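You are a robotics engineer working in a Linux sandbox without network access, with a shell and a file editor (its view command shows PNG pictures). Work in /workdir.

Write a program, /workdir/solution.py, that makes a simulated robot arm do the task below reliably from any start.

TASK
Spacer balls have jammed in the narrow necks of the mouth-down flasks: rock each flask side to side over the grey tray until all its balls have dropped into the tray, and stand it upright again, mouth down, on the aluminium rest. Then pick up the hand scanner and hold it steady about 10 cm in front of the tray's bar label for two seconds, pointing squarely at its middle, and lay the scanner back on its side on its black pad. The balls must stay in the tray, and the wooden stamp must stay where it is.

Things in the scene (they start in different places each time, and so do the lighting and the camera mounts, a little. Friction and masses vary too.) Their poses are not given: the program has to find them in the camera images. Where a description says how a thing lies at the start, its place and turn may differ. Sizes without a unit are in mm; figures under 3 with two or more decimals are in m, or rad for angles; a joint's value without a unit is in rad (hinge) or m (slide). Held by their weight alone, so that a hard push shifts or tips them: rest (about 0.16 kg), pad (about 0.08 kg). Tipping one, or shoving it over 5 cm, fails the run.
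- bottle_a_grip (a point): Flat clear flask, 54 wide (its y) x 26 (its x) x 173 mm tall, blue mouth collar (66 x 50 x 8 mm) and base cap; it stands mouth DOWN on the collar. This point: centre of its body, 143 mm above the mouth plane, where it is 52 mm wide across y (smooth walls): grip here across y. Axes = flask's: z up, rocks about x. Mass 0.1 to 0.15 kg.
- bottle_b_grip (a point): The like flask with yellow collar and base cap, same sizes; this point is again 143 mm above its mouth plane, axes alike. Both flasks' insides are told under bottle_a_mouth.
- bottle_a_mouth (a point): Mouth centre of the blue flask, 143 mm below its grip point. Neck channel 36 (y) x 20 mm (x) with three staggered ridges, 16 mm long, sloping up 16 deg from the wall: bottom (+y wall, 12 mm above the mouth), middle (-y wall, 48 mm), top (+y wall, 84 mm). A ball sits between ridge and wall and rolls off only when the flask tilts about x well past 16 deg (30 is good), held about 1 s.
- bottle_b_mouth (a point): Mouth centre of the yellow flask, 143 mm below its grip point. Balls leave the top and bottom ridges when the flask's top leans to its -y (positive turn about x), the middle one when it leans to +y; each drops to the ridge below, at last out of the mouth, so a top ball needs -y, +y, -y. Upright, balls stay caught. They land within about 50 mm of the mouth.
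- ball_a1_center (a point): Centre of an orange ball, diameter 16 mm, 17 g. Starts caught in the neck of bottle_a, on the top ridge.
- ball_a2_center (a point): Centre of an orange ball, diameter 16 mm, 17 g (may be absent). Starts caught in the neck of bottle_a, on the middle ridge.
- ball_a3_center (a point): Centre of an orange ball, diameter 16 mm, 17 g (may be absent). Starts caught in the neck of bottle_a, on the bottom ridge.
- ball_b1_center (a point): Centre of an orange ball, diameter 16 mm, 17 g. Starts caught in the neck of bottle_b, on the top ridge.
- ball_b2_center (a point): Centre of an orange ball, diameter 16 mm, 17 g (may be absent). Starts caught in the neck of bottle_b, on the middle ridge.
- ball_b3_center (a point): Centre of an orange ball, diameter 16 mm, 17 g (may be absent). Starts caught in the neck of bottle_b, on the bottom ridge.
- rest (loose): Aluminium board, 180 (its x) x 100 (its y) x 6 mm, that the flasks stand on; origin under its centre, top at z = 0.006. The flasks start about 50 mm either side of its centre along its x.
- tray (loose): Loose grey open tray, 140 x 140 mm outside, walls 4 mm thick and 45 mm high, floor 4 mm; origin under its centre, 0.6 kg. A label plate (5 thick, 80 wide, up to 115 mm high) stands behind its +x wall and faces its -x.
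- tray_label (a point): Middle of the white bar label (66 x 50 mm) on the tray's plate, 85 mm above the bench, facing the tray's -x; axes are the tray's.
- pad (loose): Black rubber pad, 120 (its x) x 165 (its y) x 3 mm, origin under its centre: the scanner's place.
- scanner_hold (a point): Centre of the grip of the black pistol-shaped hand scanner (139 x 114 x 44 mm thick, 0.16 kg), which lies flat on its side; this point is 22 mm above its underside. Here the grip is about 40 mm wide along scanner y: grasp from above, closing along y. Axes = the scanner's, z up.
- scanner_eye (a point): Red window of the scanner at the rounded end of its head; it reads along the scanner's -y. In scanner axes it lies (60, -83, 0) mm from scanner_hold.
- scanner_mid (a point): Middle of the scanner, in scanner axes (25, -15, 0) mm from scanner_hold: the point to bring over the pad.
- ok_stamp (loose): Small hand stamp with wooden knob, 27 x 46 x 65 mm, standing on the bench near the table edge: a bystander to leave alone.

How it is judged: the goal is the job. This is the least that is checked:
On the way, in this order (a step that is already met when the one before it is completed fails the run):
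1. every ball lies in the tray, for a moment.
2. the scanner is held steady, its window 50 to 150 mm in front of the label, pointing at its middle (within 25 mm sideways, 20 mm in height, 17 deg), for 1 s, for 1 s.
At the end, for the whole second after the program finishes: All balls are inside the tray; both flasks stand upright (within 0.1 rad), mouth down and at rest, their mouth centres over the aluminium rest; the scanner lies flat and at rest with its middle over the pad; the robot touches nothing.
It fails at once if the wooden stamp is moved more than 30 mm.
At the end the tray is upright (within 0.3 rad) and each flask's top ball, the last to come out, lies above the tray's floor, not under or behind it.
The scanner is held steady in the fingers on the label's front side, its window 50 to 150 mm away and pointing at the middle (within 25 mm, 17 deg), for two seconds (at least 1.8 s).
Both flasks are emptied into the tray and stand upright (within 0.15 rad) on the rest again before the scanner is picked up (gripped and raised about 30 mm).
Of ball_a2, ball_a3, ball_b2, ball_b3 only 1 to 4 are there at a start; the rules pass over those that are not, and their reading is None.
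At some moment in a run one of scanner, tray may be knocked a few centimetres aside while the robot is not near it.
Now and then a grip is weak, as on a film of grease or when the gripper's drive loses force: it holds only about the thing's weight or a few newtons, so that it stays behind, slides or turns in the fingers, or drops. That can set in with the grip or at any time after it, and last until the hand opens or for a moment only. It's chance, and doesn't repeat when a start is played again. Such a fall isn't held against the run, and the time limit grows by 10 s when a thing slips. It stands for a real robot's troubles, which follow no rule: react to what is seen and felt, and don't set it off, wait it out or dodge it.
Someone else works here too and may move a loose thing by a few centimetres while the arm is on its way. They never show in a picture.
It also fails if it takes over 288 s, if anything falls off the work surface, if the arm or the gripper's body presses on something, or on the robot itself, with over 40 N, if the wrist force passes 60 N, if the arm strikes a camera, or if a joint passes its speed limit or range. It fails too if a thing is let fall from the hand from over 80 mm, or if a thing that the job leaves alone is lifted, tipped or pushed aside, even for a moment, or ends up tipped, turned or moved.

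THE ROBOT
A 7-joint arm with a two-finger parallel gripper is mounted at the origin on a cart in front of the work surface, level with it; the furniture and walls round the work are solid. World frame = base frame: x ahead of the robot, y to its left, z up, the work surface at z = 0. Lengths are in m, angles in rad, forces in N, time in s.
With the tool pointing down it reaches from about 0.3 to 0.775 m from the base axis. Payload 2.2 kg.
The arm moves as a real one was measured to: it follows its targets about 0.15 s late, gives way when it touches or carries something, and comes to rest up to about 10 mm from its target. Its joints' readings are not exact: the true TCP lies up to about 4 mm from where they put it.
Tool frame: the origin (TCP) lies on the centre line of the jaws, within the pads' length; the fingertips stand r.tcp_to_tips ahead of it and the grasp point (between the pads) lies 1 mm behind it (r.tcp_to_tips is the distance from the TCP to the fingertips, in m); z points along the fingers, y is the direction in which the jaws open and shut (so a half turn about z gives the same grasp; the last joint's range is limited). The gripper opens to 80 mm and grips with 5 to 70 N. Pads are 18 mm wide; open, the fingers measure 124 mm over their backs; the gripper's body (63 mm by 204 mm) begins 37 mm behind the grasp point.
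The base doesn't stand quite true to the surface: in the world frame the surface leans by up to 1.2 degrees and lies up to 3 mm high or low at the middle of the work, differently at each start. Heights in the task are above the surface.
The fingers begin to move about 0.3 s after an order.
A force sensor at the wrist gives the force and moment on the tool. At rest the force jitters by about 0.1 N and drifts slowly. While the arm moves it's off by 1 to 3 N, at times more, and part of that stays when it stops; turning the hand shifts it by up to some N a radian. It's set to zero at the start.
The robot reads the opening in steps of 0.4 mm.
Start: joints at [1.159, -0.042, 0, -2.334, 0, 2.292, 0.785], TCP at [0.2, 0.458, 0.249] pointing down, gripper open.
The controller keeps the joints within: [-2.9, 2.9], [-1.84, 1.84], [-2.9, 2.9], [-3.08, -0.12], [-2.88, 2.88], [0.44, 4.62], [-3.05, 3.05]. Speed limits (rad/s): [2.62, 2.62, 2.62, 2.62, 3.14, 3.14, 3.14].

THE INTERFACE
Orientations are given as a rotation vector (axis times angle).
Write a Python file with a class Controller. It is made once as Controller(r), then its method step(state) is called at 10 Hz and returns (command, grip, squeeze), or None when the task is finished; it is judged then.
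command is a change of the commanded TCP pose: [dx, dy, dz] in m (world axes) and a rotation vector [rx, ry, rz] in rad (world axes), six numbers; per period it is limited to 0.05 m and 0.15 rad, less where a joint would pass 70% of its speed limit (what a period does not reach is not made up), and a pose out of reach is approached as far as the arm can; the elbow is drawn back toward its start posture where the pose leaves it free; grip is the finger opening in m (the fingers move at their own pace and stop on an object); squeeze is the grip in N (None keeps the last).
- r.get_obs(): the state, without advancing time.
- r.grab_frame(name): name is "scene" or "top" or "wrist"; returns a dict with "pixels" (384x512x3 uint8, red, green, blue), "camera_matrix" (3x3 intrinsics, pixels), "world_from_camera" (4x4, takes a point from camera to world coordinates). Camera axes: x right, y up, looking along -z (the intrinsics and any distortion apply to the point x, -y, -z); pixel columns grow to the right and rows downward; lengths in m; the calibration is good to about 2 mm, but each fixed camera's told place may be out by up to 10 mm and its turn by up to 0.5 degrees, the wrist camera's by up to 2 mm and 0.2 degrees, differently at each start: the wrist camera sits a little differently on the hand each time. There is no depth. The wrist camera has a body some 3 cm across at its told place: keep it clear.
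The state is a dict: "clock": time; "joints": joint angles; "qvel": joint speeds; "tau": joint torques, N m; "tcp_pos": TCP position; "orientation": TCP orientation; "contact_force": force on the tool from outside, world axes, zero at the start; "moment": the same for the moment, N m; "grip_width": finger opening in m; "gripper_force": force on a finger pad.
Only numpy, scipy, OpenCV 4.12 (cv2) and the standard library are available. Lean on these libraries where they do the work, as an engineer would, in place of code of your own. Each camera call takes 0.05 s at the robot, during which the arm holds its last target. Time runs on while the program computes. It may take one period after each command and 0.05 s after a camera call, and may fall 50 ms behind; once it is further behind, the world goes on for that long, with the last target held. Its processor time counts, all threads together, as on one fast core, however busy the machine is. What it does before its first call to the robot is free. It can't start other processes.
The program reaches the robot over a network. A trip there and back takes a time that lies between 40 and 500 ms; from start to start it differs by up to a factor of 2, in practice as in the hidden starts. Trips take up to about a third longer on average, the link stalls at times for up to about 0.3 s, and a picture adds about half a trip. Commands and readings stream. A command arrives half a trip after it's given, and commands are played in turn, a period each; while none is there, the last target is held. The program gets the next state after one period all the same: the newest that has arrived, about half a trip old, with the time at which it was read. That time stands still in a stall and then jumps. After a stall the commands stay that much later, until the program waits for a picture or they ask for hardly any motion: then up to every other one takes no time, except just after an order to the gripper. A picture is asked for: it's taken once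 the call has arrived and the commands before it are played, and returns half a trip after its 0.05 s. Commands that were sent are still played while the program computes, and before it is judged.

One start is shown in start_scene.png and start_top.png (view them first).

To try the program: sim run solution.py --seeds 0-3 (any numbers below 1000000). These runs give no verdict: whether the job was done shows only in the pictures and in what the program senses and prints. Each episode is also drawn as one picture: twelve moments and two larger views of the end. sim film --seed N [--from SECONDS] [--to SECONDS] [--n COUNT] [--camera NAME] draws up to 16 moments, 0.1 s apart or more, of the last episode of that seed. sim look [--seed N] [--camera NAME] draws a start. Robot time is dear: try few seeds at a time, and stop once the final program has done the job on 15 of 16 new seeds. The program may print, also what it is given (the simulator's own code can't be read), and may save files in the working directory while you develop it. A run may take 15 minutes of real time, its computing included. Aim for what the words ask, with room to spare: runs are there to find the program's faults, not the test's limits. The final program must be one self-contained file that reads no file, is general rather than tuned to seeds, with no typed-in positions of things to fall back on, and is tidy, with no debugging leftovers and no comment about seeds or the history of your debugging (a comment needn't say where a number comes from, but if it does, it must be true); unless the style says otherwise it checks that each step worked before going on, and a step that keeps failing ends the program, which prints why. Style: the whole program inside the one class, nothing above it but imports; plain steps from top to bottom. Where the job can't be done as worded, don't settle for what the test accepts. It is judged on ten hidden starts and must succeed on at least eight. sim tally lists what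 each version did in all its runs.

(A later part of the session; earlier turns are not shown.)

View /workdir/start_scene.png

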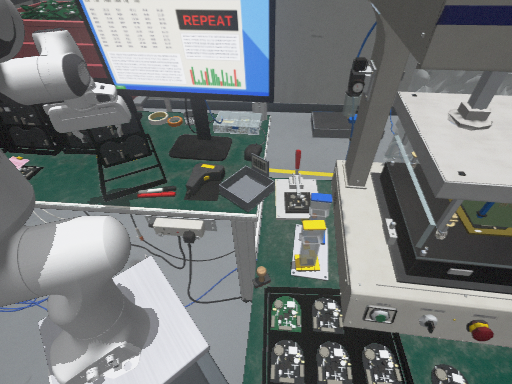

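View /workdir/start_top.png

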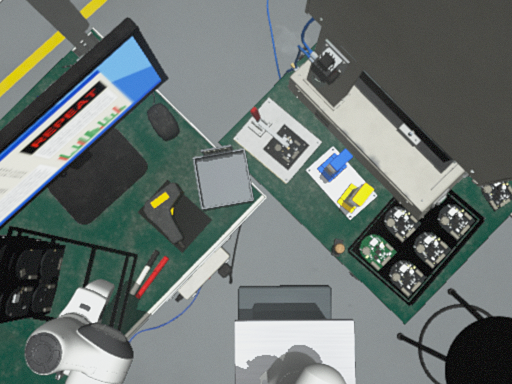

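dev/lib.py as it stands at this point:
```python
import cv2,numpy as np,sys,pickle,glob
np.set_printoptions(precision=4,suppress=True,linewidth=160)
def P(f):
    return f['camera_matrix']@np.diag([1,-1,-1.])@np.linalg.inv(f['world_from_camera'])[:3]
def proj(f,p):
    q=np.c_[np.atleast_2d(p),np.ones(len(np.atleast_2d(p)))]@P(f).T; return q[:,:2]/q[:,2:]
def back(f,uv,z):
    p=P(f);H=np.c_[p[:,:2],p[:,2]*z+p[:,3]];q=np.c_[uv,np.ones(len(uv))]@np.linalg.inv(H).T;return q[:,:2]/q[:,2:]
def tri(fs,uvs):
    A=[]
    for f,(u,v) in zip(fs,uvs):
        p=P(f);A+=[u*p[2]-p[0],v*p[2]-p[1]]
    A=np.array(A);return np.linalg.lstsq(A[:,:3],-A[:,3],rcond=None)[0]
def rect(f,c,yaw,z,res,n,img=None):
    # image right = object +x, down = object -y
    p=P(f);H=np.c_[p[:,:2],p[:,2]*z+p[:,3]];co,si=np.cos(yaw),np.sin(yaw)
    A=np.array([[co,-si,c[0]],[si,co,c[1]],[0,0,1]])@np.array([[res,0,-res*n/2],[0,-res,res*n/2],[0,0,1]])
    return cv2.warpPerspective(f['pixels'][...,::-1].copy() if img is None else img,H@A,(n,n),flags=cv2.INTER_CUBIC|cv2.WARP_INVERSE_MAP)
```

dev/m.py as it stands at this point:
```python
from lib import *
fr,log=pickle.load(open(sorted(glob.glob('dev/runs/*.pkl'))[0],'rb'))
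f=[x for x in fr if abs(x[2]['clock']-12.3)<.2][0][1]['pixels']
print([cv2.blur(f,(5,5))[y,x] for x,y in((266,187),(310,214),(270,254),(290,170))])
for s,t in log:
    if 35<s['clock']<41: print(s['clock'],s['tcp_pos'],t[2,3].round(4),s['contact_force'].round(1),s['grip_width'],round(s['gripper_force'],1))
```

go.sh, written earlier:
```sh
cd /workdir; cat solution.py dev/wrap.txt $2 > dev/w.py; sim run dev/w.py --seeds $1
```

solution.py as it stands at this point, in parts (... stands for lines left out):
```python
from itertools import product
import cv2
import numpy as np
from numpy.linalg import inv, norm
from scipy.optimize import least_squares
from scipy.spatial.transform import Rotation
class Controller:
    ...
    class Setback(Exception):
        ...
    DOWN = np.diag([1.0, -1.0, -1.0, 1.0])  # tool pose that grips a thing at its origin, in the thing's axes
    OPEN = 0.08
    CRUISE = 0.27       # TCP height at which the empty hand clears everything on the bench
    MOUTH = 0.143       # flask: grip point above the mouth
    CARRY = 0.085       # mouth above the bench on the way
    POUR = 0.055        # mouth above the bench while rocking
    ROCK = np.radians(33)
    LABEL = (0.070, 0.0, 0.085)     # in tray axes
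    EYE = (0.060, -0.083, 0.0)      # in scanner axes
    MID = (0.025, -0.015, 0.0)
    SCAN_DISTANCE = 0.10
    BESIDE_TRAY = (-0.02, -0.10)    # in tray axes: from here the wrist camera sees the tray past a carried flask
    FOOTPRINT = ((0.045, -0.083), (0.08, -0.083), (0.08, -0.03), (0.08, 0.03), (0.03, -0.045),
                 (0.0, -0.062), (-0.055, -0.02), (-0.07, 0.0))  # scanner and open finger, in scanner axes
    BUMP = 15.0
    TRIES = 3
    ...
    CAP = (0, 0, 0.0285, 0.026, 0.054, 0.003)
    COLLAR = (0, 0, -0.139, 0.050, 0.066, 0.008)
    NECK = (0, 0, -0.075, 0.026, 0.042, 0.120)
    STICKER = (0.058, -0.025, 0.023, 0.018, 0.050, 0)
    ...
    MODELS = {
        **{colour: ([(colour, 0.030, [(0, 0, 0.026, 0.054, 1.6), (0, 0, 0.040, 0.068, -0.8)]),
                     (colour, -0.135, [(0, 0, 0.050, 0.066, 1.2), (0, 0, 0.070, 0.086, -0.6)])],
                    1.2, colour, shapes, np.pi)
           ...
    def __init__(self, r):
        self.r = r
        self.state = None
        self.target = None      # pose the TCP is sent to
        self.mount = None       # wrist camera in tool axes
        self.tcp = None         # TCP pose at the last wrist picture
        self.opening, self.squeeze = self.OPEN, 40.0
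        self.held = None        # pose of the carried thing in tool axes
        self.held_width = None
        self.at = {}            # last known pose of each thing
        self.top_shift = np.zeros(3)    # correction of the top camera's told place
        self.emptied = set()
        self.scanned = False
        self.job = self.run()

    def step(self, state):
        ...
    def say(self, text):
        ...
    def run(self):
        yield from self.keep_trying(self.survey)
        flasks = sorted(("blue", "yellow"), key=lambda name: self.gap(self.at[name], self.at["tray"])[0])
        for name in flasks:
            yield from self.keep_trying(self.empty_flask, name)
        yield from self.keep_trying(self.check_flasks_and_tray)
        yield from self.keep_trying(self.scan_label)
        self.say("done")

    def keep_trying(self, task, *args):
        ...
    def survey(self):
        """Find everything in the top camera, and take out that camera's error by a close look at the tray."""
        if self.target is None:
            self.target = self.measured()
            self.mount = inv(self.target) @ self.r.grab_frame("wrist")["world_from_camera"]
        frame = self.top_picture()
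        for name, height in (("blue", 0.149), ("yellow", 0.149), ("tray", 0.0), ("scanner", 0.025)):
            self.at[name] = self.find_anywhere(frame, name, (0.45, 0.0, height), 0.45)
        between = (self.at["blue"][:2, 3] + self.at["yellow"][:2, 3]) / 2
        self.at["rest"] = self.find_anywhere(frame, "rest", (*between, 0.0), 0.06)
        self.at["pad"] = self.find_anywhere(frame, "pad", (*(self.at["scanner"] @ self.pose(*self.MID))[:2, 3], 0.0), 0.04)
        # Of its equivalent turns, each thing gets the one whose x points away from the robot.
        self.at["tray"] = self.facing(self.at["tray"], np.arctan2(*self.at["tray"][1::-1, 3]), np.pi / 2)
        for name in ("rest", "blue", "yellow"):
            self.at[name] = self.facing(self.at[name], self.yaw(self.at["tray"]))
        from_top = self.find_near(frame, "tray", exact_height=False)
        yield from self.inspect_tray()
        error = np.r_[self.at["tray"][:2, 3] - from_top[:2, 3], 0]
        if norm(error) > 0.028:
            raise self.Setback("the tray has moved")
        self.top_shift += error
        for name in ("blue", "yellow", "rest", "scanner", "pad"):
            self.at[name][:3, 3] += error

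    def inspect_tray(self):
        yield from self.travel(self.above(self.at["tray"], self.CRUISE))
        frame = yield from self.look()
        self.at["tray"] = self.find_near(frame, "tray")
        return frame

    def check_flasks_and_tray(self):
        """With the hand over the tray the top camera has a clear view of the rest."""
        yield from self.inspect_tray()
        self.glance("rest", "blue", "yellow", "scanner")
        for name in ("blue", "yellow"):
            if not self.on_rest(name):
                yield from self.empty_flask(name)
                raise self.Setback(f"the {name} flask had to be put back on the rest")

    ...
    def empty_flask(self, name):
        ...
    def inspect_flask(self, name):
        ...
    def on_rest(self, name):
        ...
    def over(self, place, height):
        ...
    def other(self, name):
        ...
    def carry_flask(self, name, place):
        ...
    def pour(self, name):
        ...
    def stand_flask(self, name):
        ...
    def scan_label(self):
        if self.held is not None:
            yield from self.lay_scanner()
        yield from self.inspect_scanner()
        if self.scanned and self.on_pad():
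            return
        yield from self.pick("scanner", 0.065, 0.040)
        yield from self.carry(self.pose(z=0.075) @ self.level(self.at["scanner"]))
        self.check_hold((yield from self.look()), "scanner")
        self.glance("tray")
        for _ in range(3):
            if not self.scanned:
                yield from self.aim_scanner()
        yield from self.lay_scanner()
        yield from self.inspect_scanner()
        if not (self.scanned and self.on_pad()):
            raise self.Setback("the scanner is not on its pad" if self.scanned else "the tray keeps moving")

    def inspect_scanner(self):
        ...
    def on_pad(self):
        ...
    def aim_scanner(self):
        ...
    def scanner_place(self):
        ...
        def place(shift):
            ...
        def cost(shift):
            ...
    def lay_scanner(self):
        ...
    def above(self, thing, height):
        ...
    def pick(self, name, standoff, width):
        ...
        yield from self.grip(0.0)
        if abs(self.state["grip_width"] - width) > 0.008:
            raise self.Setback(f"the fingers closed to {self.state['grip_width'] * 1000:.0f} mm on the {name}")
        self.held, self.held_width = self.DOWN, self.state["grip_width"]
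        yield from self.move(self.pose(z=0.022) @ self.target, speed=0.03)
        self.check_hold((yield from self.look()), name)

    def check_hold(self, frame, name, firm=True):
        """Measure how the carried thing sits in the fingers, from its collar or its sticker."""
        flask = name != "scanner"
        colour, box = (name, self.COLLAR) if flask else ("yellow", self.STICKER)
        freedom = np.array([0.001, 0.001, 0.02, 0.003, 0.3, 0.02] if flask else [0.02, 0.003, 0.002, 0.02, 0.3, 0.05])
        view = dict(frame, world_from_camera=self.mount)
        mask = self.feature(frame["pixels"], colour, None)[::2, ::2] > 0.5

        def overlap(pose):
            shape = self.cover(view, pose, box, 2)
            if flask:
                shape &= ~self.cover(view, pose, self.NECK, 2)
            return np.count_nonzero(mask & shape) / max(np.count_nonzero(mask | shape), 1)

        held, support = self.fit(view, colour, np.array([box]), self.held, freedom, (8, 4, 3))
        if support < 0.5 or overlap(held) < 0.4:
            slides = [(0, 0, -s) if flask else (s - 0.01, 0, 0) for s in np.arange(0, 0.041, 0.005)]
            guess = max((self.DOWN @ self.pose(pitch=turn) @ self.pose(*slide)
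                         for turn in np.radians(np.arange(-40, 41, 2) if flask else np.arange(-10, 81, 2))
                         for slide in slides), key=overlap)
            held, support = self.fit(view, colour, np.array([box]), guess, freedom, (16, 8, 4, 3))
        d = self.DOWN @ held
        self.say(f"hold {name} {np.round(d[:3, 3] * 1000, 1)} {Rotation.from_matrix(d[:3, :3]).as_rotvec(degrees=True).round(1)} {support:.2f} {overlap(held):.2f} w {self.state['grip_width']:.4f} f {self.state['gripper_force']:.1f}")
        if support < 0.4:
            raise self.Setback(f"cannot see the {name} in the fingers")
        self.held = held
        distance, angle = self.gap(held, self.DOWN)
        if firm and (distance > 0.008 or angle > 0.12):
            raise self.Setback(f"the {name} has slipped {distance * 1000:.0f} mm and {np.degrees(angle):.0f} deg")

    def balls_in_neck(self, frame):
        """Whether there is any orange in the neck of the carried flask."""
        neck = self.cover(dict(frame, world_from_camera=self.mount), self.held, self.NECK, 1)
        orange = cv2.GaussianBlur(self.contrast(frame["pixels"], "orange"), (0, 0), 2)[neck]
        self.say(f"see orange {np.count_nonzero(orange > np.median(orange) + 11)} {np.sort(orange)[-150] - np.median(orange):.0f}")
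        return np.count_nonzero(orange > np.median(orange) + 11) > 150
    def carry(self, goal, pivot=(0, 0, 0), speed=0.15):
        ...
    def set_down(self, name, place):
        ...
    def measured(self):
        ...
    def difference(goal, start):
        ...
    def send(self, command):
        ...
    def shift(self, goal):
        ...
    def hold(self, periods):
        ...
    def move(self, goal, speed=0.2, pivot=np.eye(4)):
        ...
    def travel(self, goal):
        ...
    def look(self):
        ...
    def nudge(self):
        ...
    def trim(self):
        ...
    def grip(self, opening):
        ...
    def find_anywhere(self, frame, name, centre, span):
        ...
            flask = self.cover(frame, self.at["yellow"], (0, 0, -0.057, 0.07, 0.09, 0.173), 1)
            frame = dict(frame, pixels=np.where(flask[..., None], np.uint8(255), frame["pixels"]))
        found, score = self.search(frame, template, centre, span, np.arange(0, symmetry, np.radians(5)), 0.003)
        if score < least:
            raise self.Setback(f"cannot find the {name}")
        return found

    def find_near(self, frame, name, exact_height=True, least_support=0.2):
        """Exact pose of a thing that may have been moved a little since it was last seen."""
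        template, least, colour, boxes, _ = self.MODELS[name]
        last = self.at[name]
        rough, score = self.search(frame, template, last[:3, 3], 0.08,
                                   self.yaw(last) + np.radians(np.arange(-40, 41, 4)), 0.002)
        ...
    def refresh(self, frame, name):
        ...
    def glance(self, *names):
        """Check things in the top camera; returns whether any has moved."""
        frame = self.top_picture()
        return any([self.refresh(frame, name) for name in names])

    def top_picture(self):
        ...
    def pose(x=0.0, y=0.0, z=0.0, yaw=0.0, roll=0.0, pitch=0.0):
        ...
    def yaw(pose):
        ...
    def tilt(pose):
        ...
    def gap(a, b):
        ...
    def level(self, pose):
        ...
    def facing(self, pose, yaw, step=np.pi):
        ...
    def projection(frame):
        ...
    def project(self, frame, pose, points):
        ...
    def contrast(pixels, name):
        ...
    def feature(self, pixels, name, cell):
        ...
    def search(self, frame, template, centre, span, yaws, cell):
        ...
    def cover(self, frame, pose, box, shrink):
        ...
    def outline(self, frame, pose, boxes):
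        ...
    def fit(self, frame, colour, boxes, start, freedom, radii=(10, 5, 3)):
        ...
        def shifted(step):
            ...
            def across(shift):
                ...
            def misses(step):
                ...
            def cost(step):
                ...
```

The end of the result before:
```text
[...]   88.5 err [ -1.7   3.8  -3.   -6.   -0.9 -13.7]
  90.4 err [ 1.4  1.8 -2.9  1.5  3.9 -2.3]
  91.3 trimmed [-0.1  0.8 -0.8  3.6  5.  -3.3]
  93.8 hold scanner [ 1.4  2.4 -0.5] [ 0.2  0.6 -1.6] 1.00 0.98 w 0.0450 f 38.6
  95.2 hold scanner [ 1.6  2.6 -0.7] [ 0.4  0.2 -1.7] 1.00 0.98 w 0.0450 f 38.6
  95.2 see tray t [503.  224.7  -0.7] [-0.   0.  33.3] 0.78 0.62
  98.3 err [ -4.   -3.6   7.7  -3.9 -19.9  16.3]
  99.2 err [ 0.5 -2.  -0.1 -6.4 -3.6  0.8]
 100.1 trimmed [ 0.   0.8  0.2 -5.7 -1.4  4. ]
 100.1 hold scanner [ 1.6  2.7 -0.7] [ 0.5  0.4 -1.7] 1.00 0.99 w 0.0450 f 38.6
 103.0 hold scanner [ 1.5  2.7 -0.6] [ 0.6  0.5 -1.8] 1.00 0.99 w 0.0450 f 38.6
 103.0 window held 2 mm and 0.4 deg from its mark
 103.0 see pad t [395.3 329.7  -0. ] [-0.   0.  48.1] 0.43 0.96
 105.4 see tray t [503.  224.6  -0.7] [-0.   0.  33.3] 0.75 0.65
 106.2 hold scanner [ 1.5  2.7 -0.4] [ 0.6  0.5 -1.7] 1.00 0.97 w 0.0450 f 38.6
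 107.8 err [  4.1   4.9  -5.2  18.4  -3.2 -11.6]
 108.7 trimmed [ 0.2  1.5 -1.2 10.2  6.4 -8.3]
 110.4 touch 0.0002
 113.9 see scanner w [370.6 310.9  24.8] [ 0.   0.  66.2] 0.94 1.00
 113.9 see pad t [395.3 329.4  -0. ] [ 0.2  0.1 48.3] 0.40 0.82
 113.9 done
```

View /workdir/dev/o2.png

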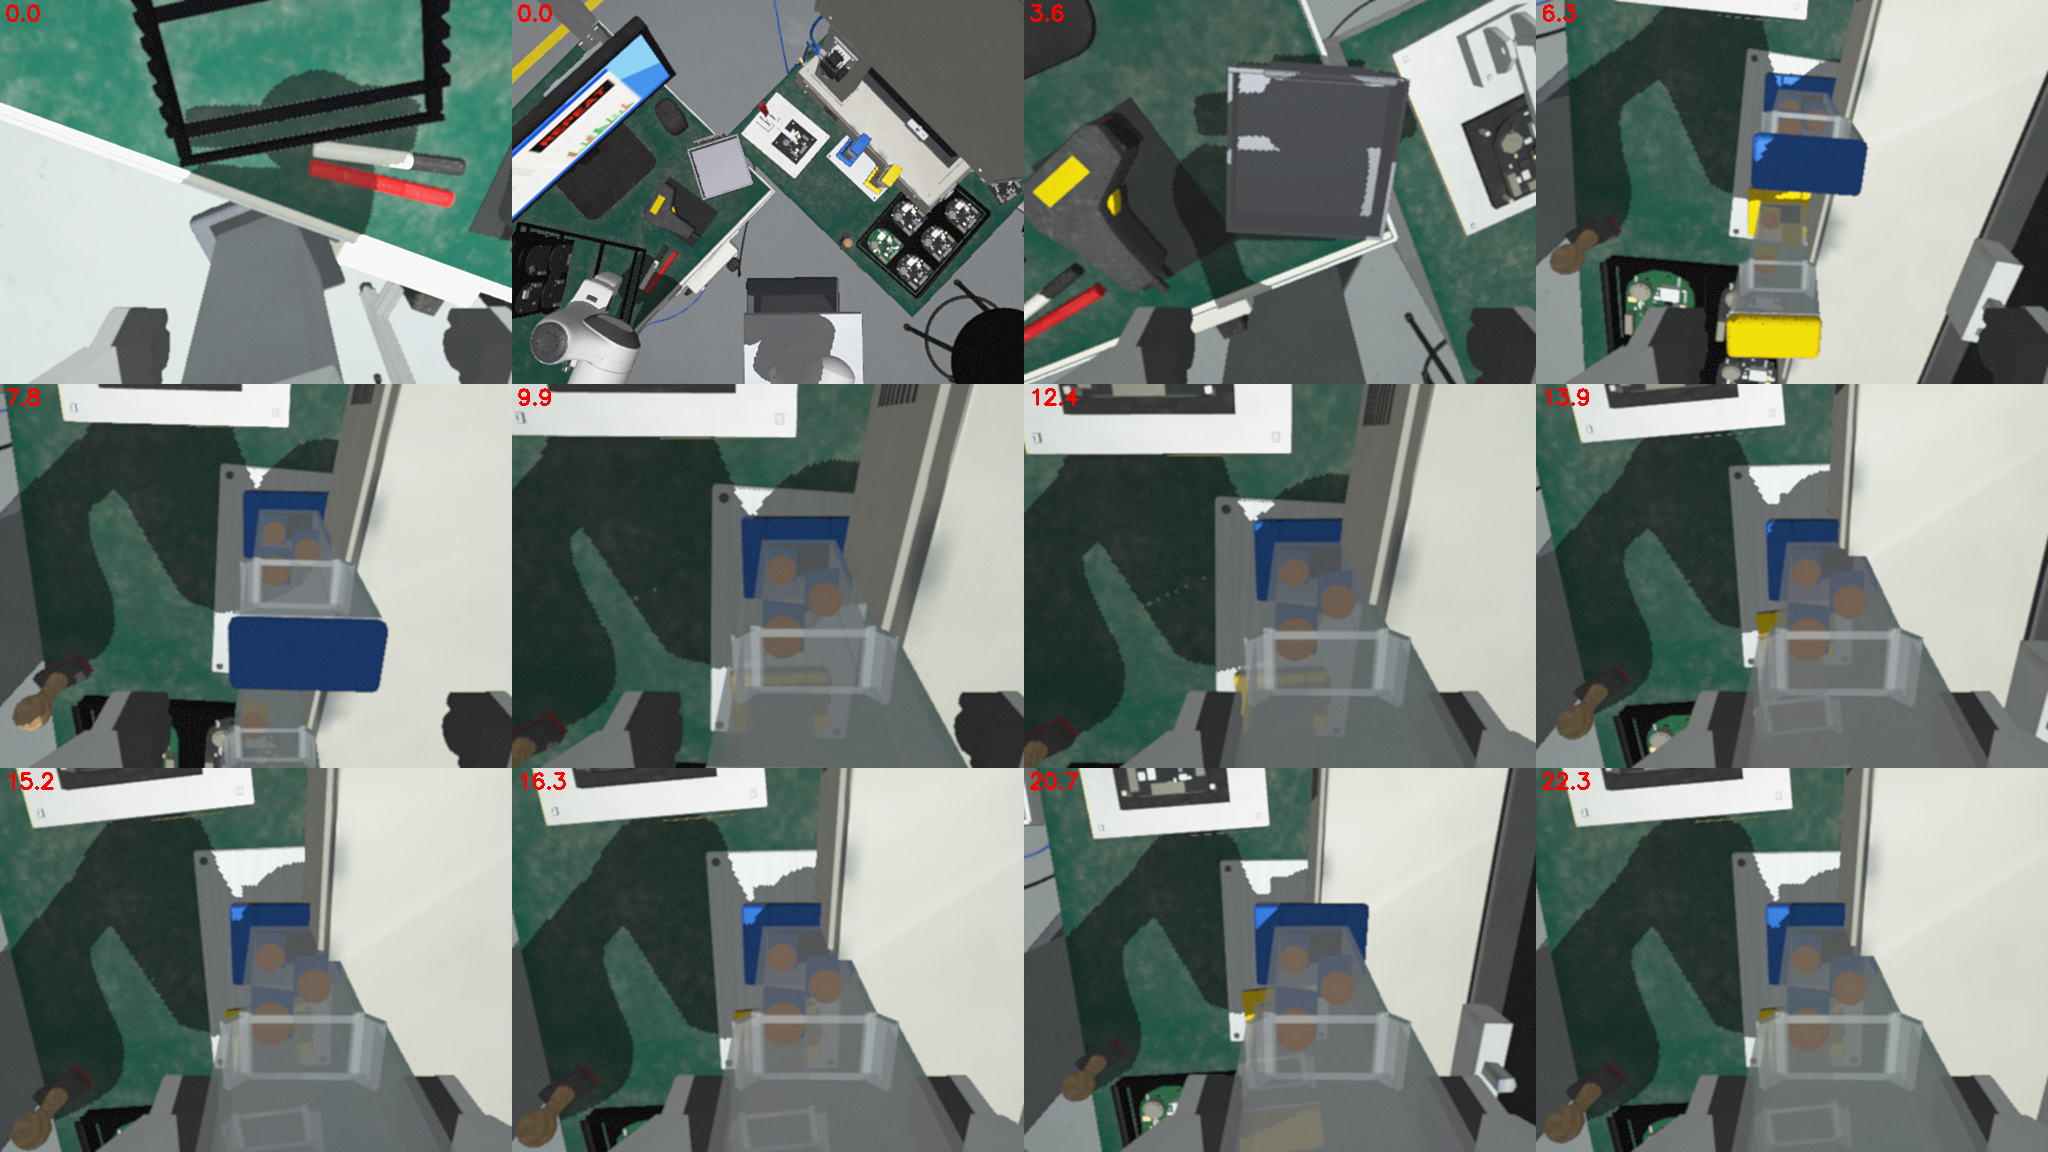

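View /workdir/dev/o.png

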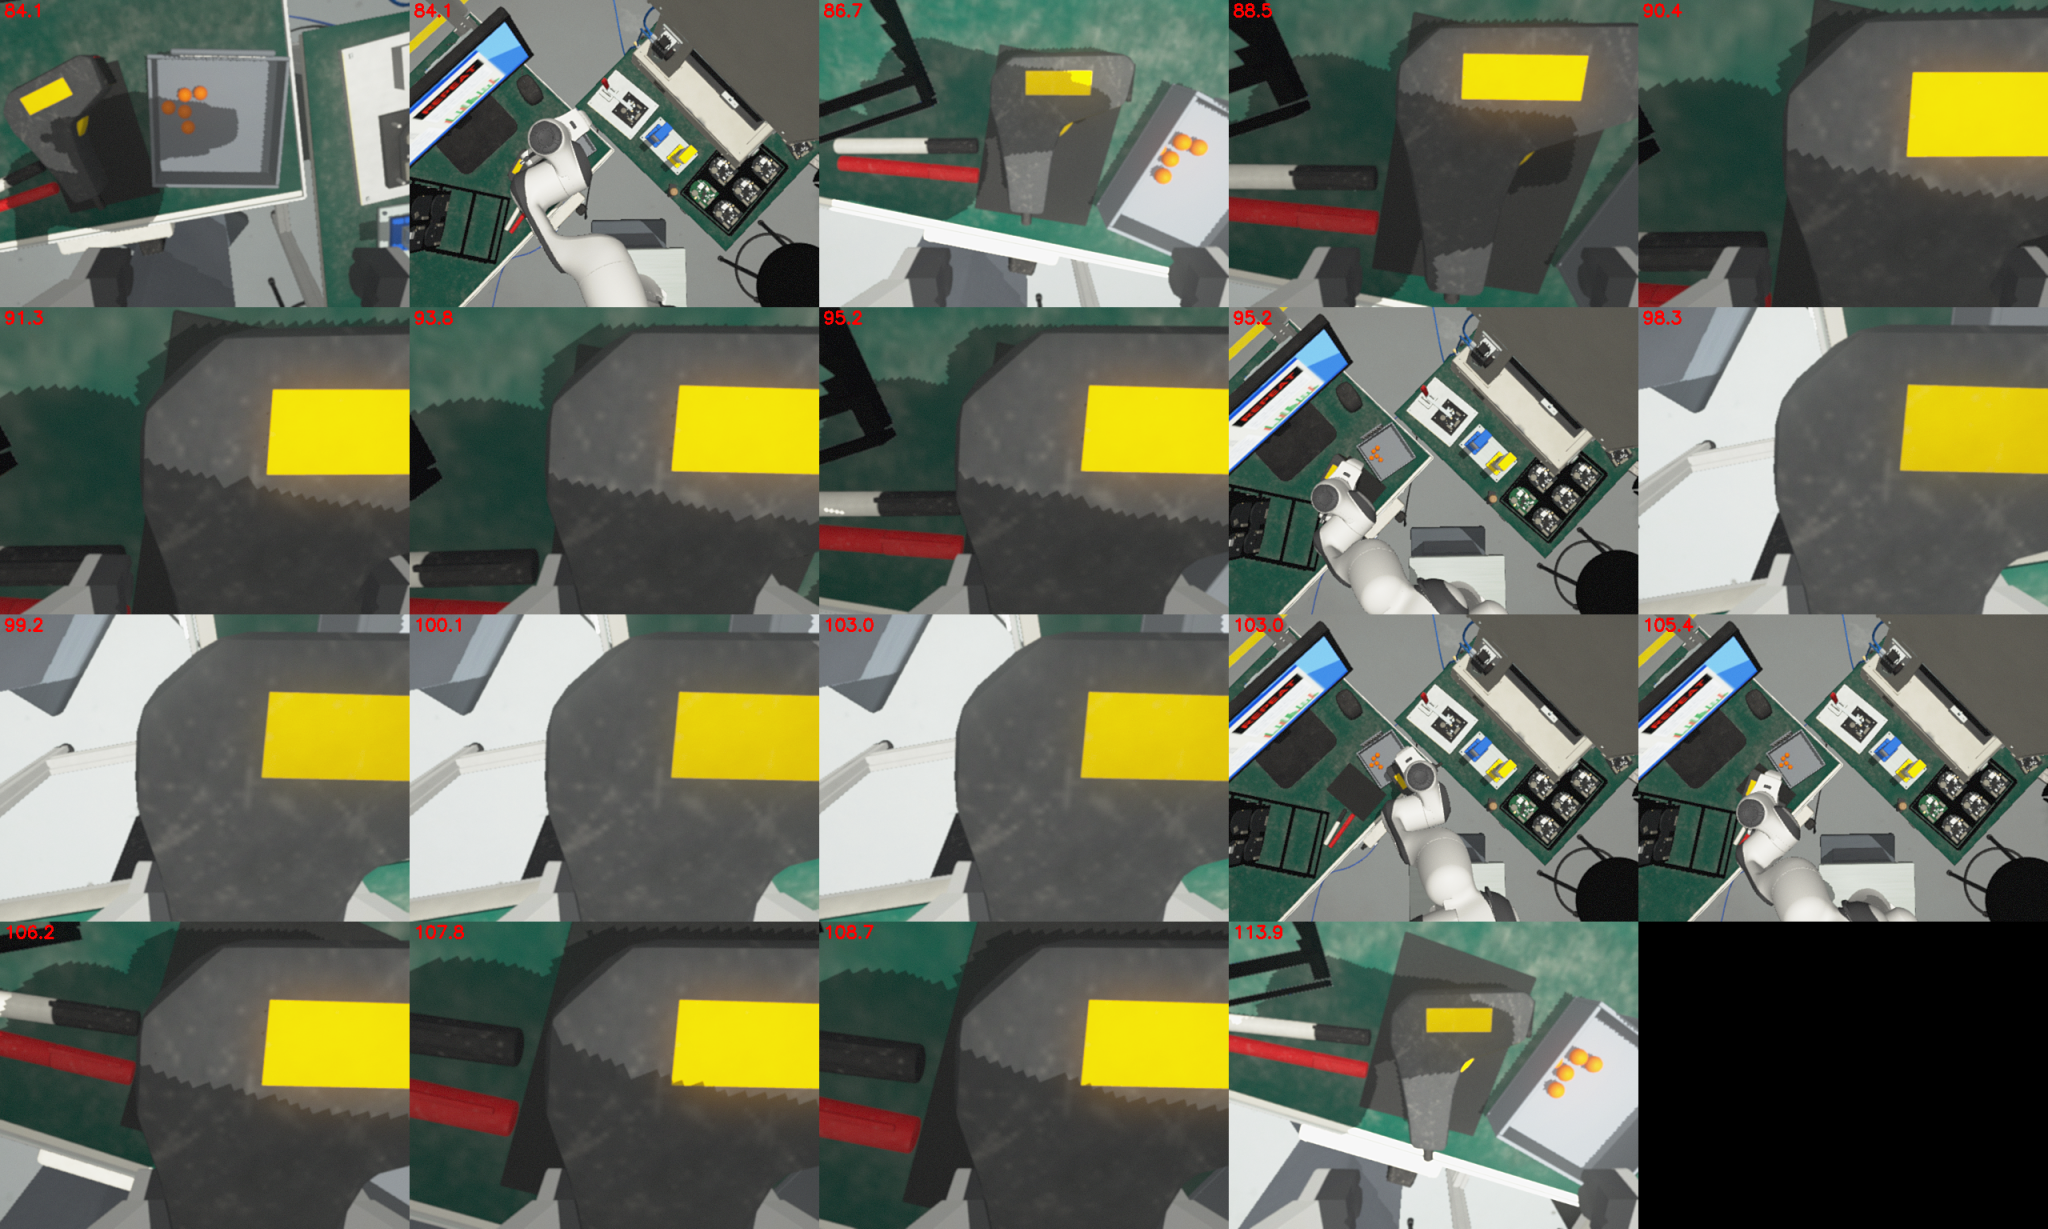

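```bash
cd /workdir; cat > dev/e5.py <<'E'
exec(open('dev/ed.py').read())
between("        from_top = self.find_near","    def inspect_tray",'''
    def calibrate(self):
        """Take out the top camera's error by a close look at the tray, between two top pictures that agree."""
        yield from self.travel(self.above(self.at["scanner"], self.CRUISE) if self.measured()[1, 3] < 0 else self.target)
        before = self.find_near(self.top_picture(), "tray", close=False)
        self.at["tray"] = before
        yield from self.inspect_tray()
        yield from self.travel(self.above(self.at[self.flasks[0]], self.CRUISE))
        yield from self.hold(3)
        if self.gap(self.find_near(self.top_picture(), "tray", close=False), before)[0] > 0.012:
            raise self.Setback("the tray has moved")
        self.top_shift = np.r_[self.at["tray"][:2, 3] - before[:2, 3], 0]
        for name in ("blue", "yellow", "rest", "scanner", "pad"):
            self.at[name][:3, 3] += self.top_shift

''')
rep('''        yield from self.travel(self.above(self.at["scanner"], self.CRUISE) if self.measured()[1, 3] < 0 else self.target)
''','')
rep('''        if self.gap(self.find_near(self.top_picture(), "tray", close=False), before)[0] > 0.012:''','''        after = self.find_near(self.top_picture(), "tray", close=False)
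        if norm(after[:2, 3] - before[:2, 3]) > 0.005:''')
rep('''        yield from self.inspect_tray()
        yield from self.travel(self.above(self.at[self.flasks[0]], self.CRUISE))
        yield from self.hold(3)
''','''        try:
            yield from self.inspect_tray()
        finally:
            yield from self.travel(self.above(self.at[self.flasks[0]], self.CRUISE))
        yield from self.hold(3)
''')
rep('''        try:
            yield from self.inspect_tray()
        finally:
            yield from self.travel(self.above(self.at[self.flasks[0]], self.CRUISE))
''','''        yield from self.inspect_tray()
        yield from self.travel(self.above(self.at[self.flasks[0]], self.CRUISE))
''')
rep('''        before = self.find_near(self.top_picture(), "tray", close=False)
        self.at["tray"] = before
''','''        if norm(self.target[:2, 3] - self.at["tray"][:2, 3]) < 0.2:
            yield from self.travel(self.above(self.at[self.flasks[0]], self.CRUISE))
        before = self.at["tray"] = self.find_near(self.top_picture(), "tray", close=False)
''')
between('''        yield from self.keep_trying(self.survey)''','''            yield from self.keep_trying(self.empty''','''        self.survey()
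        yield from self.keep_trying(self.calibrate)
        for name in self.flasks:
''')
between('''        """Find everything in the top''','''        frame = self.top_picture()''','''        """Find everything in the top camera."""
        self.target = self.measured()
        self.mount = inv(self.target) @ self.r.grab_frame("wrist")["world_from_camera"]
''')
rep('''self.yaw(self.at["tray"]))

    def calibrate''','''self.yaw(self.at["tray"]))
        self.flasks = sorted(("blue", "yellow"), key=lambda name: self.gap(self.at[name], self.at["tray"])[0])

    def calibrate''')
rep("        self.emptied = set()\n","        self.flasks = []        # the one nearer the tray first\n        self.emptied = set()\n")
s=s.replace('exact_height','close')
rep('"scanner", 0.065, 0.040','"scanner", 0.065, 0.044')
between("    def check_hold","        d = self.DOWN @ held",'''    def check_hold(self, frame, name, firm=True):
        """Measure how far the carried thing has slid and swung between the pads.

        A flask's collar shows its swing, and its cap comes into view as it slides down.
        The scanner's sticker shows both.
        """
        if name == "scanner":
            colour, boxes, slide = "yellow", [self.STICKER], np.array([1, 0, 0])
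            slides, swings = np.arange(-0.008, 0.05, 0.004), np.radians(np.arange(-16, 70, 2))
            freedom = np.array([0.005, 0.003, 0.002, 0.02, 0.1, 0.05])
        else:
            colour, boxes, slide = name, [self.COLLAR, self.CAP], np.array([0, 0, -1])
            slides, swings = np.arange(0, 0.04, 0.002), np.radians(np.arange(-30, 40, 2))
            freedom = np.array([0.0005, 0.001, 0.0001, 0.001, 0.1, 0.02])
        view = dict(frame, world_from_camera=self.mount)
        mask = self.feature(frame["pixels"][::2, ::2], colour, None) > 0.5

        def overlap(pose):
            shape = self.cover(view, pose, boxes[0], 2)
            if name != "scanner":
                shape = shape & ~self.cover(view, pose, self.NECK, 2) | self.cover(view, pose, self.CAP, 2)
            return np.count_nonzero(mask & shape) / max(np.count_nonzero(mask | shape), 1)

        for turns in (swings[abs(swings) < 0.05], swings):
            guess = max((self.DOWN @ self.pose(pitch=turn) @ self.pose(*(slide * way))
                         for turn in turns for way in slides), key=overlap)
            held, support = self.fit(view, colour, np.array(boxes), guess, freedom,
                                     (16, 8, 4, 3) if name == "scanner" else (8, 4, 3))
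            if support > 0.4 and overlap(held) > 0.55:
                break
''')
rep('''        if support < 0.4:
''','''        if support < 0.25 or overlap(held) < 0.25:
''')
save()
E
python3 dev/e5.py; cat > dev/t5.py <<'E'
from lib import *
import time
sys.path.insert(0,'.')
from solution import Controller as C
c=C(None)
for p in sys.argv[1:]:
    fr,log=pickle.load(open(p,'rb'));c.state=log[0][0];c.mount=np.linalg.inv(c.measured())@fr[0][1]['world_from_camera'];print(p)
    for n,f,s,at,held in fr:
        if n=='wrist' and held is not None:
            c.state=s;c.held=held;im=f['pixels'][130:160,230:330].reshape(-1,3).mean(0)
            name='scanner' if s['tcp_pos'][2]<.125 else 'blue' if im[2]>im[0] else 'yellow'
            t=time.process_time()
            try:c.check_hold(f,name,False)
            except c.Setback as e:print(e)
print(time.process_time()-t)
E
python3 dev/t5.py dev/runs/*.pkl | cut -c1-75 | paste - -
cat > dev/m.py <<'E'
from lib import *
fr,log=pickle.load(open(glob.glob('dev/runs/*45880.pkl')[0],'rb'))
fr2,log=pickle.load(open(glob.glob('dev/runs/*73405.pkl')[0],'rb'))
ims=[]
for F in (fr,fr2):
  S=[at['scanner'] for n,f,s,at,h in F if s['tcp_pos'][2]<.05][0]
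  for n,f,s,at,h in F:
    if n=='wrist' and 45<s['clock']<88:
        e=(S@[.06,-.083,0,1])[:3];u=proj(f,e)[0]
        if 30<u[0]<480 and 40<u[1]<340:
            M=np.array([[5,0,200-5*u[0]],[0,5,200-5*u[1]]]);i=cv2.warpAffine(f['pixels'][...,::-1],M,(400,400),flags=cv2.INTER_CUBIC)
            i=(255*(i/255.)**.6).astype(np.uint8);cv2.circle(i,(200,200),3,(0,255,0),-1);ims.append(i)
ims=(ims+[ims[0]*0]*10)[:10]
cv2.imwrite('dev/o.png',np.vstack([np.hstack(ims[:5]),np.hstack(ims[5:])]))
E
python3 dev/m.py
```

View /workdir/dev/o.png

```text
dev/runs/1799222035544424.pkl	  13.2 s  hold blue [-0.  -1.1 -0. ] [-0.   0.1 -0.2] 0.41 0.63 w 0.0518 f 
  14.7 s  hold blue [-0.  -1.1 -0. ] [-0.   0.2 -0.2] 0.48 0.71 w 0.0518 f 	  16.4 s  hold blue [-0.  -1.1 -0. ] [-0.   0.2 -0.3] 0.52 0.81 w 0.0518 f 
  17.4 s  hold blue [-0.  -1.1 -0. ] [-0.   0.2 -0.3] 0.52 0.81 w 0.0518 f 	  18.4 s  hold blue [-0.  -1.1 -0. ] [-0.   0.2 -0.3] 0.50 0.80 w 0.0518 f 
  29.8 s  hold blue [-0.   0.1 -2. ] [ 0.  -0.5  0.3] 0.47 0.64 w 0.0518 f 	  31.4 s  hold blue [-0.   0.1 -2. ] [ 0.  -0.6  0.3] 0.47 0.64 w 0.0518 f 
  33.1 s  hold blue [-0.   0.1 -2. ] [ 0.  -0.5  0.2] 0.51 0.74 w 0.0518 f 	  44.4 s  hold blue [-0.   0.2 -2. ] [ 0.  -0.4 -0.1] 0.46 0.68 w 0.0518 f 
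dev/runs/1799222035573405.pkl	  12.3 s  hold blue [ 0.  -0.3 -0. ] [0.  2.2 0.1] 0.68 0.87 w 0.0518 f 40.
  13.8 s  hold blue [-0.  -0.4 -0. ] [0.  2.2 0.3] 0.70 0.87 w 0.0518 f 40.	  15.9 s  hold blue [-0.  -0.3 -0. ] [0.  2.3 0.4] 0.68 0.90 w 0.0518 f 40.
  17.6 s  hold blue [ 0.  -0.3 -0. ] [0.  2.2 0.4] 0.66 0.88 w 0.0518 f 40.	  20.5 s  hold blue [-0.  -0.2 -0. ] [0.  2.2 0.2] 0.68 0.90 w 0.0518 f 40.
  24.2 s  hold blue [-0.  -0.2 -0. ] [0.  2.2 0.1] 0.68 0.91 w 0.0518 f 40.	  27.9 s  hold blue [ 0.   0.1 -0. ] [-0.   2.3 -0.3] 0.65 0.92 w 0.0518 f 
  30.9 s  hold blue [-0.   0.1 -0. ] [0.  2.3 0.2] 0.68 0.93 w 0.0518 f 40.	  33.1 s  hold blue [-0.   0.1 -0. ] [0.  2.2 0.1] 0.69 0.86 w 0.0518 f 40.
  34.8 s  hold blue [-0.   0.3 -0. ] [0.  2.2 0. ] 0.69 0.86 w 0.0518 f 40.	  35.7 s  hold blue [-0.   0.3 -0. ] [0.  2.2 0. ] 0.69 0.86 w 0.0518 f 40.
  48.8 s  hold yellow [-0.1  0.1 -2. ] [-0.   1.8 -0.1] 0.69 0.57 w 0.0518 	  50.3 s  hold yellow [-0.1  0.1 -2. ] [-0.   1.8 -0.2] 0.69 0.63 w 0.0518 
  54.3 s  hold yellow [-0.1  0.2 -2. ] [-0.   1.8 -0.2] 0.69 0.78 w 0.0518 	  56.1 s  hold yellow [-0.1  0.2 -2. ] [ 0.   1.8 -0.1] 0.68 0.58 w 0.0518 
  59.0 s  hold yellow [-0.1  0.1 -2. ] [-0.   1.8 -0.2] 0.69 0.60 w 0.0518 	  62.7 s  hold yellow [-0.1 -0.  -2. ] [-0.   1.8 -0. ] 0.70 0.74 w 0.0518 
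  66.5 s  hold yellow [-0.1  0.  -2. ] [-0.   1.8 -0.2] 0.68 0.60 w 0.0518 	  69.4 s  hold yellow [-0.1  0.2 -2. ] [-0.   1.8 -0.2] 0.69 0.81 w 0.0518 
  73.3 s  hold yellow [-0.1  0.2 -2. ] [-0.   1.8 -0.1] 0.69 0.65 w 0.0518 	  74.9 s  hold yellow [-0.1  0.2 -2. ] [0.  1.8 0. ] 0.69 0.56 w 0.0518 f 4
  75.8 s  hold yellow [-0.1  0.2 -2. ] [0.  1.8 0. ] 0.69 0.56 w 0.0518 f 4	  76.7 s  hold yellow [-0.1  0.2 -2. ] [0.  1.8 0. ] 0.69 0.56 w 0.0518 f 4
  93.8 s  hold scanner [ 1.3  2.4 -0.3] [ 0.2  0.9 -1.6] 1.00 0.98 w 0.0450	  95.2 s  hold scanner [ 1.3  2.4 -0.3] [ 0.1  0.8 -1.6] 1.00 0.98 w 0.0450
  98.3 s  hold scanner [ 1.3  2.4 -0.4] [ 0.2  1.  -1.6] 1.00 0.99 w 0.0450	  99.2 s  hold scanner [ 1.3  2.4 -0.4] [ 0.1  1.  -1.6] 1.00 0.99 w 0.0450
 100.1 s  hold scanner [ 1.3  2.4 -0.4] [ 0.1  1.  -1.6] 1.00 0.99 w 0.0450	 103.0 s  hold scanner [ 1.3  2.4 -0.3] [ 0.1  1.1 -1.6] 1.00 0.99 w 0.0450
 106.2 s  hold scanner [ 1.3  2.4 -0.3] [ 0.1  0.9 -1.6] 1.00 0.97 w 0.0450	 107.8 s  hold scanner [ 1.2  2.3 -0.3] [-0.   1.  -1.6] 1.00 0.88 w 0.0450
 108.7 s  hold scanner [ 1.3  2.4 -0.4] [ 0.1  0.8 -1.6] 1.00 0.93 w 0.0450	dev/runs/1799222036821221.pkl
  12.4 s  hold blue [-0.  -2.9 -0. ] [-0.   0.1  0.3] 0.46 0.70 w 0.0518 f 	  13.9 s  hold blue [-0.  -2.9 -0. ] [-0.   0.1  0.2] 0.45 0.62 w 0.0518 f 
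  15.2 s  hold blue [-0.  -2.9 -0. ] [-0.   0.1  0.4] 0.47 0.66 w 0.0518 f 	  16.3 s  hold blue [ 0.  -2.9 -0. ] [-0.   0.2  0.5] 0.46 0.65 w 0.0518 f 
  20.7 s  hold blue [ 0.  -2.8 -0. ] [-0.   0.2  0.6] 0.73 0.89 w 0.0518 f 	  22.3 s  hold blue [-0.  -2.9 -0. ] [-0.   0.2  0.5] 0.46 0.66 w 0.0518 f 
dev/runs/1799222036845880.pkl	  12.7 s  hold blue [ 0.  -0.5 -0. ] [-0.   0.1 -0.2] 0.68 0.89 w 0.0518 f 
  14.3 s  hold blue [-0.  -0.5 -0. ] [-0.   0.1 -0. ] 0.68 0.86 w 0.0518 f 	  17.1 s  hold blue [ 0.  -0.3 -0. ] [-0.   0.1  0. ] 0.68 0.87 w 0.0518 f 
  18.9 s  hold blue [-0.  -0.3 -0. ] [-0.   0.1 -0. ] 0.68 0.90 w 0.0518 f 	  21.9 s  hold blue [ 0.  -0.5  0. ] [-0.   0.1 -0.1] 0.68 0.86 w 0.0518 f 
  25.8 s  hold blue [-0.  -0.6 -0. ] [-0.   0.1 -0.3] 0.69 0.92 w 0.0518 f 	  29.8 s  hold blue [-0.  -0.8 -0. ] [-0.   0.1 -0.3] 0.68 0.87 w 0.0518 f 
  33.0 s  hold blue [ 0.  -0.9 -0. ] [-0.   0.2  0. ] 0.68 0.89 w 0.0518 f 	  35.9 s  hold blue [ 0.  -1.1 -0. ] [-0.   0.2  0. ] 0.68 0.86 w 0.0518 f 
  37.7 s  hold blue [ 0. -1. -0.] [-0.   0.2 -0. ] 0.68 0.88 w 0.0518 f 40.	  50.9 s  hold yellow [ 0.   0.3 -0. ] [0.  0.4 0.1] 0.68 0.62 w 0.0518 f 3
  52.5 s  hold yellow [-0.   0.3 -0. ] [ 0.   0.4 -0.2] 0.71 0.70 w 0.0518 	  56.9 s  hold yellow [-0.   0.4 -0. ] [0.  0.4 0.1] 0.67 0.84 w 0.0518 f 3
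  58.7 s  hold yellow [-0.   0.3 -0. ] [0.  0.4 0.1] 0.68 0.62 w 0.0518 f 3	  61.8 s  hold yellow [-0.   0.1  0. ] [-0.   0.4 -0. ] 0.68 0.71 w 0.0518 
  65.6 s  hold yellow [-0.  -0.1  0. ] [-0.   0.4 -0.1] 0.70 0.73 w 0.0518 	  69.5 s  hold yellow [-0.  -0.1  0. ] [-0.   0.4 -0.2] 0.68 0.70 w 0.0518 
  72.5 s  hold yellow [ 0.  -0.2 -0. ] [-0.   0.4  0.1] 0.68 0.86 w 0.0518 	  77.0 s  hold yellow [-0.  -0.3 -0. ] [-0.   0.4 -0.4] 0.73 0.73 w 0.0518 
  78.8 s  hold yellow [ 0.  -0.3 -0. ] [-0.   0.4 -0. ] 0.68 0.62 w 0.0518 	  80.0 s  hold yellow [ 0.  -0.3 -0. ] [-0.   0.4  0.1] 0.68 0.63 w 0.0518 
  99.2 s  hold scanner [ 0.1  0.7 -0.6] [ 0.8  1.  -0.4] 1.00 0.99 w 0.0450	 100.8 s  hold scanner [-0.   0.7 -0.5] [ 0.6  1.3 -0.5] 1.00 0.98 w 0.0450
 104.3 s  hold scanner [ 0.2  0.4 -0.7] [ 0.3  0.9 -0.3] 1.00 0.99 w 0.0450	 105.3 s  hold scanner [ 0.1  0.4 -0.7] [ 0.2  1.  -0.3] 1.00 0.99 w 0.0450
 106.3 s  hold scanner [ 0.1  0.4 -0.7] [ 0.2  1.  -0.3] 1.00 0.99 w 0.0450	 109.3 s  hold scanner [ 0.1  0.4 -0.7] [ 0.2  1.  -0.3] 1.00 0.99 w 0.0450
 112.7 s  hold scanner [-0.1  0.6 -0.4] [ 0.5  1.4 -0.4] 1.00 0.98 w 0.0450	 114.5 s  hold scanner [ 0.1  0.7 -0.5] [ 0.8  1.  -0.4] 1.00 0.99 w 0.0450
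 115.5 s  hold scanner [ 0.1  0.6 -0.5] [ 0.7  1.  -0.3] 1.00 0.99 w 0.0450	0.0620789300000002
```

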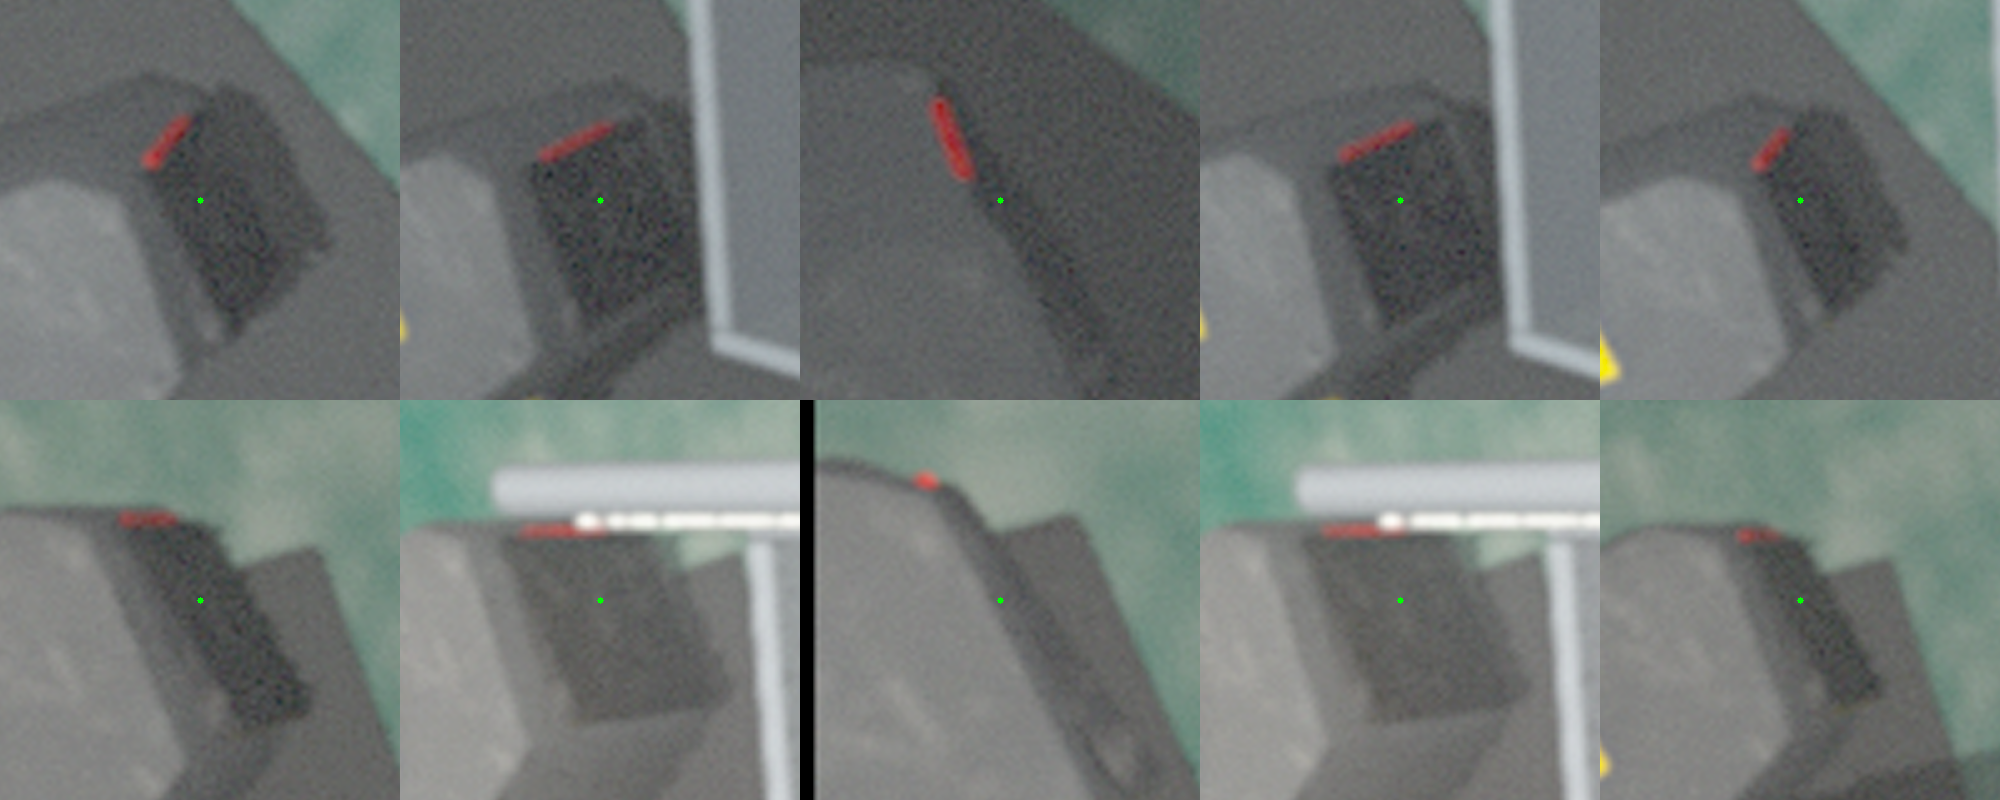

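```bash
cd /workdir; sed -i 's/overlap(held) > 0.55/overlap(held) > 0.5/' solution.py; mv dev/runs/* dev/old; time bash dev/go.sh 2-9 | grep -v drawn
```

```text
seed 2: ran (118.92 s, 1.05 s of it while the program computed)
  peaks (forces smoothed over 0.04 s; joint_speed as a share of its limit): {'wrist_N': 6.34, 'joint_speed': 0.38}; upsets: ['tray was moved 19 mm at 21.1 s', 'tray knocked at 42.1 s']
  printed:
    id 1799222499812667
      52.8 s  tray: now 27 mm and 7 deg from where it was last seen
      89.4 s  pad: now 9 mm and 9 deg from where it was last seen
     105.4 s  window held 1 mm and 0.3 deg from its mark
     117.0 s  done
seed 3: ran (128.25 s, 1.07 s of it while the program computed)
  peaks (forces smoothed over 0.04 s; joint_speed as a share of its limit): {'wrist_N': 8.32, 'joint_speed': 0.39}; upsets: ['tray was moved 25 mm at 3.0 s', 'tray knocked at 26.3 s']
  printed:
    id 1799222499921167
       6.5 s  setback: the tray has moved
      58.5 s  tray: now 67 mm and 22 deg from where it was last seen
      96.8 s  pad: now 24 mm and 11 deg from where it was last seen
     114.3 s  window held 2 mm and 0.2 deg from its mark
     126.4 s  done
seed 4: ran (130.2 s, 1.23 s of it while the program computed)
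  peaks (forces smoothed over 0.04 s; joint_speed as a share of its limit): {'wrist_N': 8.51, 'joint_speed': 0.41}
  printed:
    id 1799222499997175
     115.0 s  window held 2 mm and 0.3 deg from its mark
     128.2 s  done
seed 5: ran (123.1 s, 0.94 s of it while the program computed)
  peaks (forces smoothed over 0.04 s; joint_speed as a share of its limit): {'wrist_N': 7.82, 'joint_speed': 0.37}; upsets: ['tray knocked at 44.3 s']
  printed:
    id 1799222499939746
      53.4 s  tray: now 17 mm and 4 deg from where it was last seen
     108.6 s  window held 2 mm and 0.8 deg from its mark
     121.2 s  done
seed 6: ran (147.06 s, 1.25 s of it while the program computed)
  peaks (forces smoothed over 0.04 s; joint_speed as a share of its limit): {'wrist_N': 8.16, 'joint_speed': 0.39}; upsets: ['scanner knocked at 15.6 s']
  printed:
    id 1799222782683926
      86.6 s  scanner: now 80 mm and 29 deg from where it was last seen
     105.5 s  setback: the scanner has slipped 9 mm and 4 deg
     133.8 s  window held 2 mm and 0.5 deg from its mark
     145.2 s  done
seed 7: ran (118.42 s, 0.78 s of it while the program computed)
  peaks (forces smoothed over 0.04 s; joint_speed as a share of its limit): {'wrist_N': 7.26, 'joint_speed': 0.42}; upsets: ['scanner knocked at 23.9 s']
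  printed:
    id 1799222810114964
     104.0 s  window held 2 mm and 0.7 deg from its mark
     116.6 s  done
seed 8: ran (128.86 s, 1.65 s of it while the program computed)
  peaks (forces smoothed over 0.04 s; joint_speed as a share of its limit): {'wrist_N': 8.56, 'joint_speed': 0.37}; upsets: ['tray knocked at 12.3 s', 'tray was moved 16 mm at 22.4 s']
  printed:
    id 1799222816957485
      15.7 s  tray: now 82 mm and 1 deg from where it was last seen
      56.9 s  tray: now 12 mm and 0 deg from where it was last seen
     114.3 s  window held 4 mm and 1.0 deg from its mark
     126.8 s  done
seed 9: ran (117.57 s, 0.82 s of it while the program computed)
  peaks (forces smoothed over 0.04 s; joint_speed as a share of its limit): {'wrist_N': 7.67, 'joint_speed': 0.43}; upsets: ['tray was moved 22 mm at 20.0 s', 'tray knocked at 30.9 s']
  printed:
    id 1799222842333994
      51.7 s  tray: now 48 mm and 1 deg from where it was last seen
     105.1 s  window held 2 mm and 0.4 deg from its mark
     115.8 s  done
8 run

real	13m38.230s
user	0m0.047s
sys	0m0.012s
```

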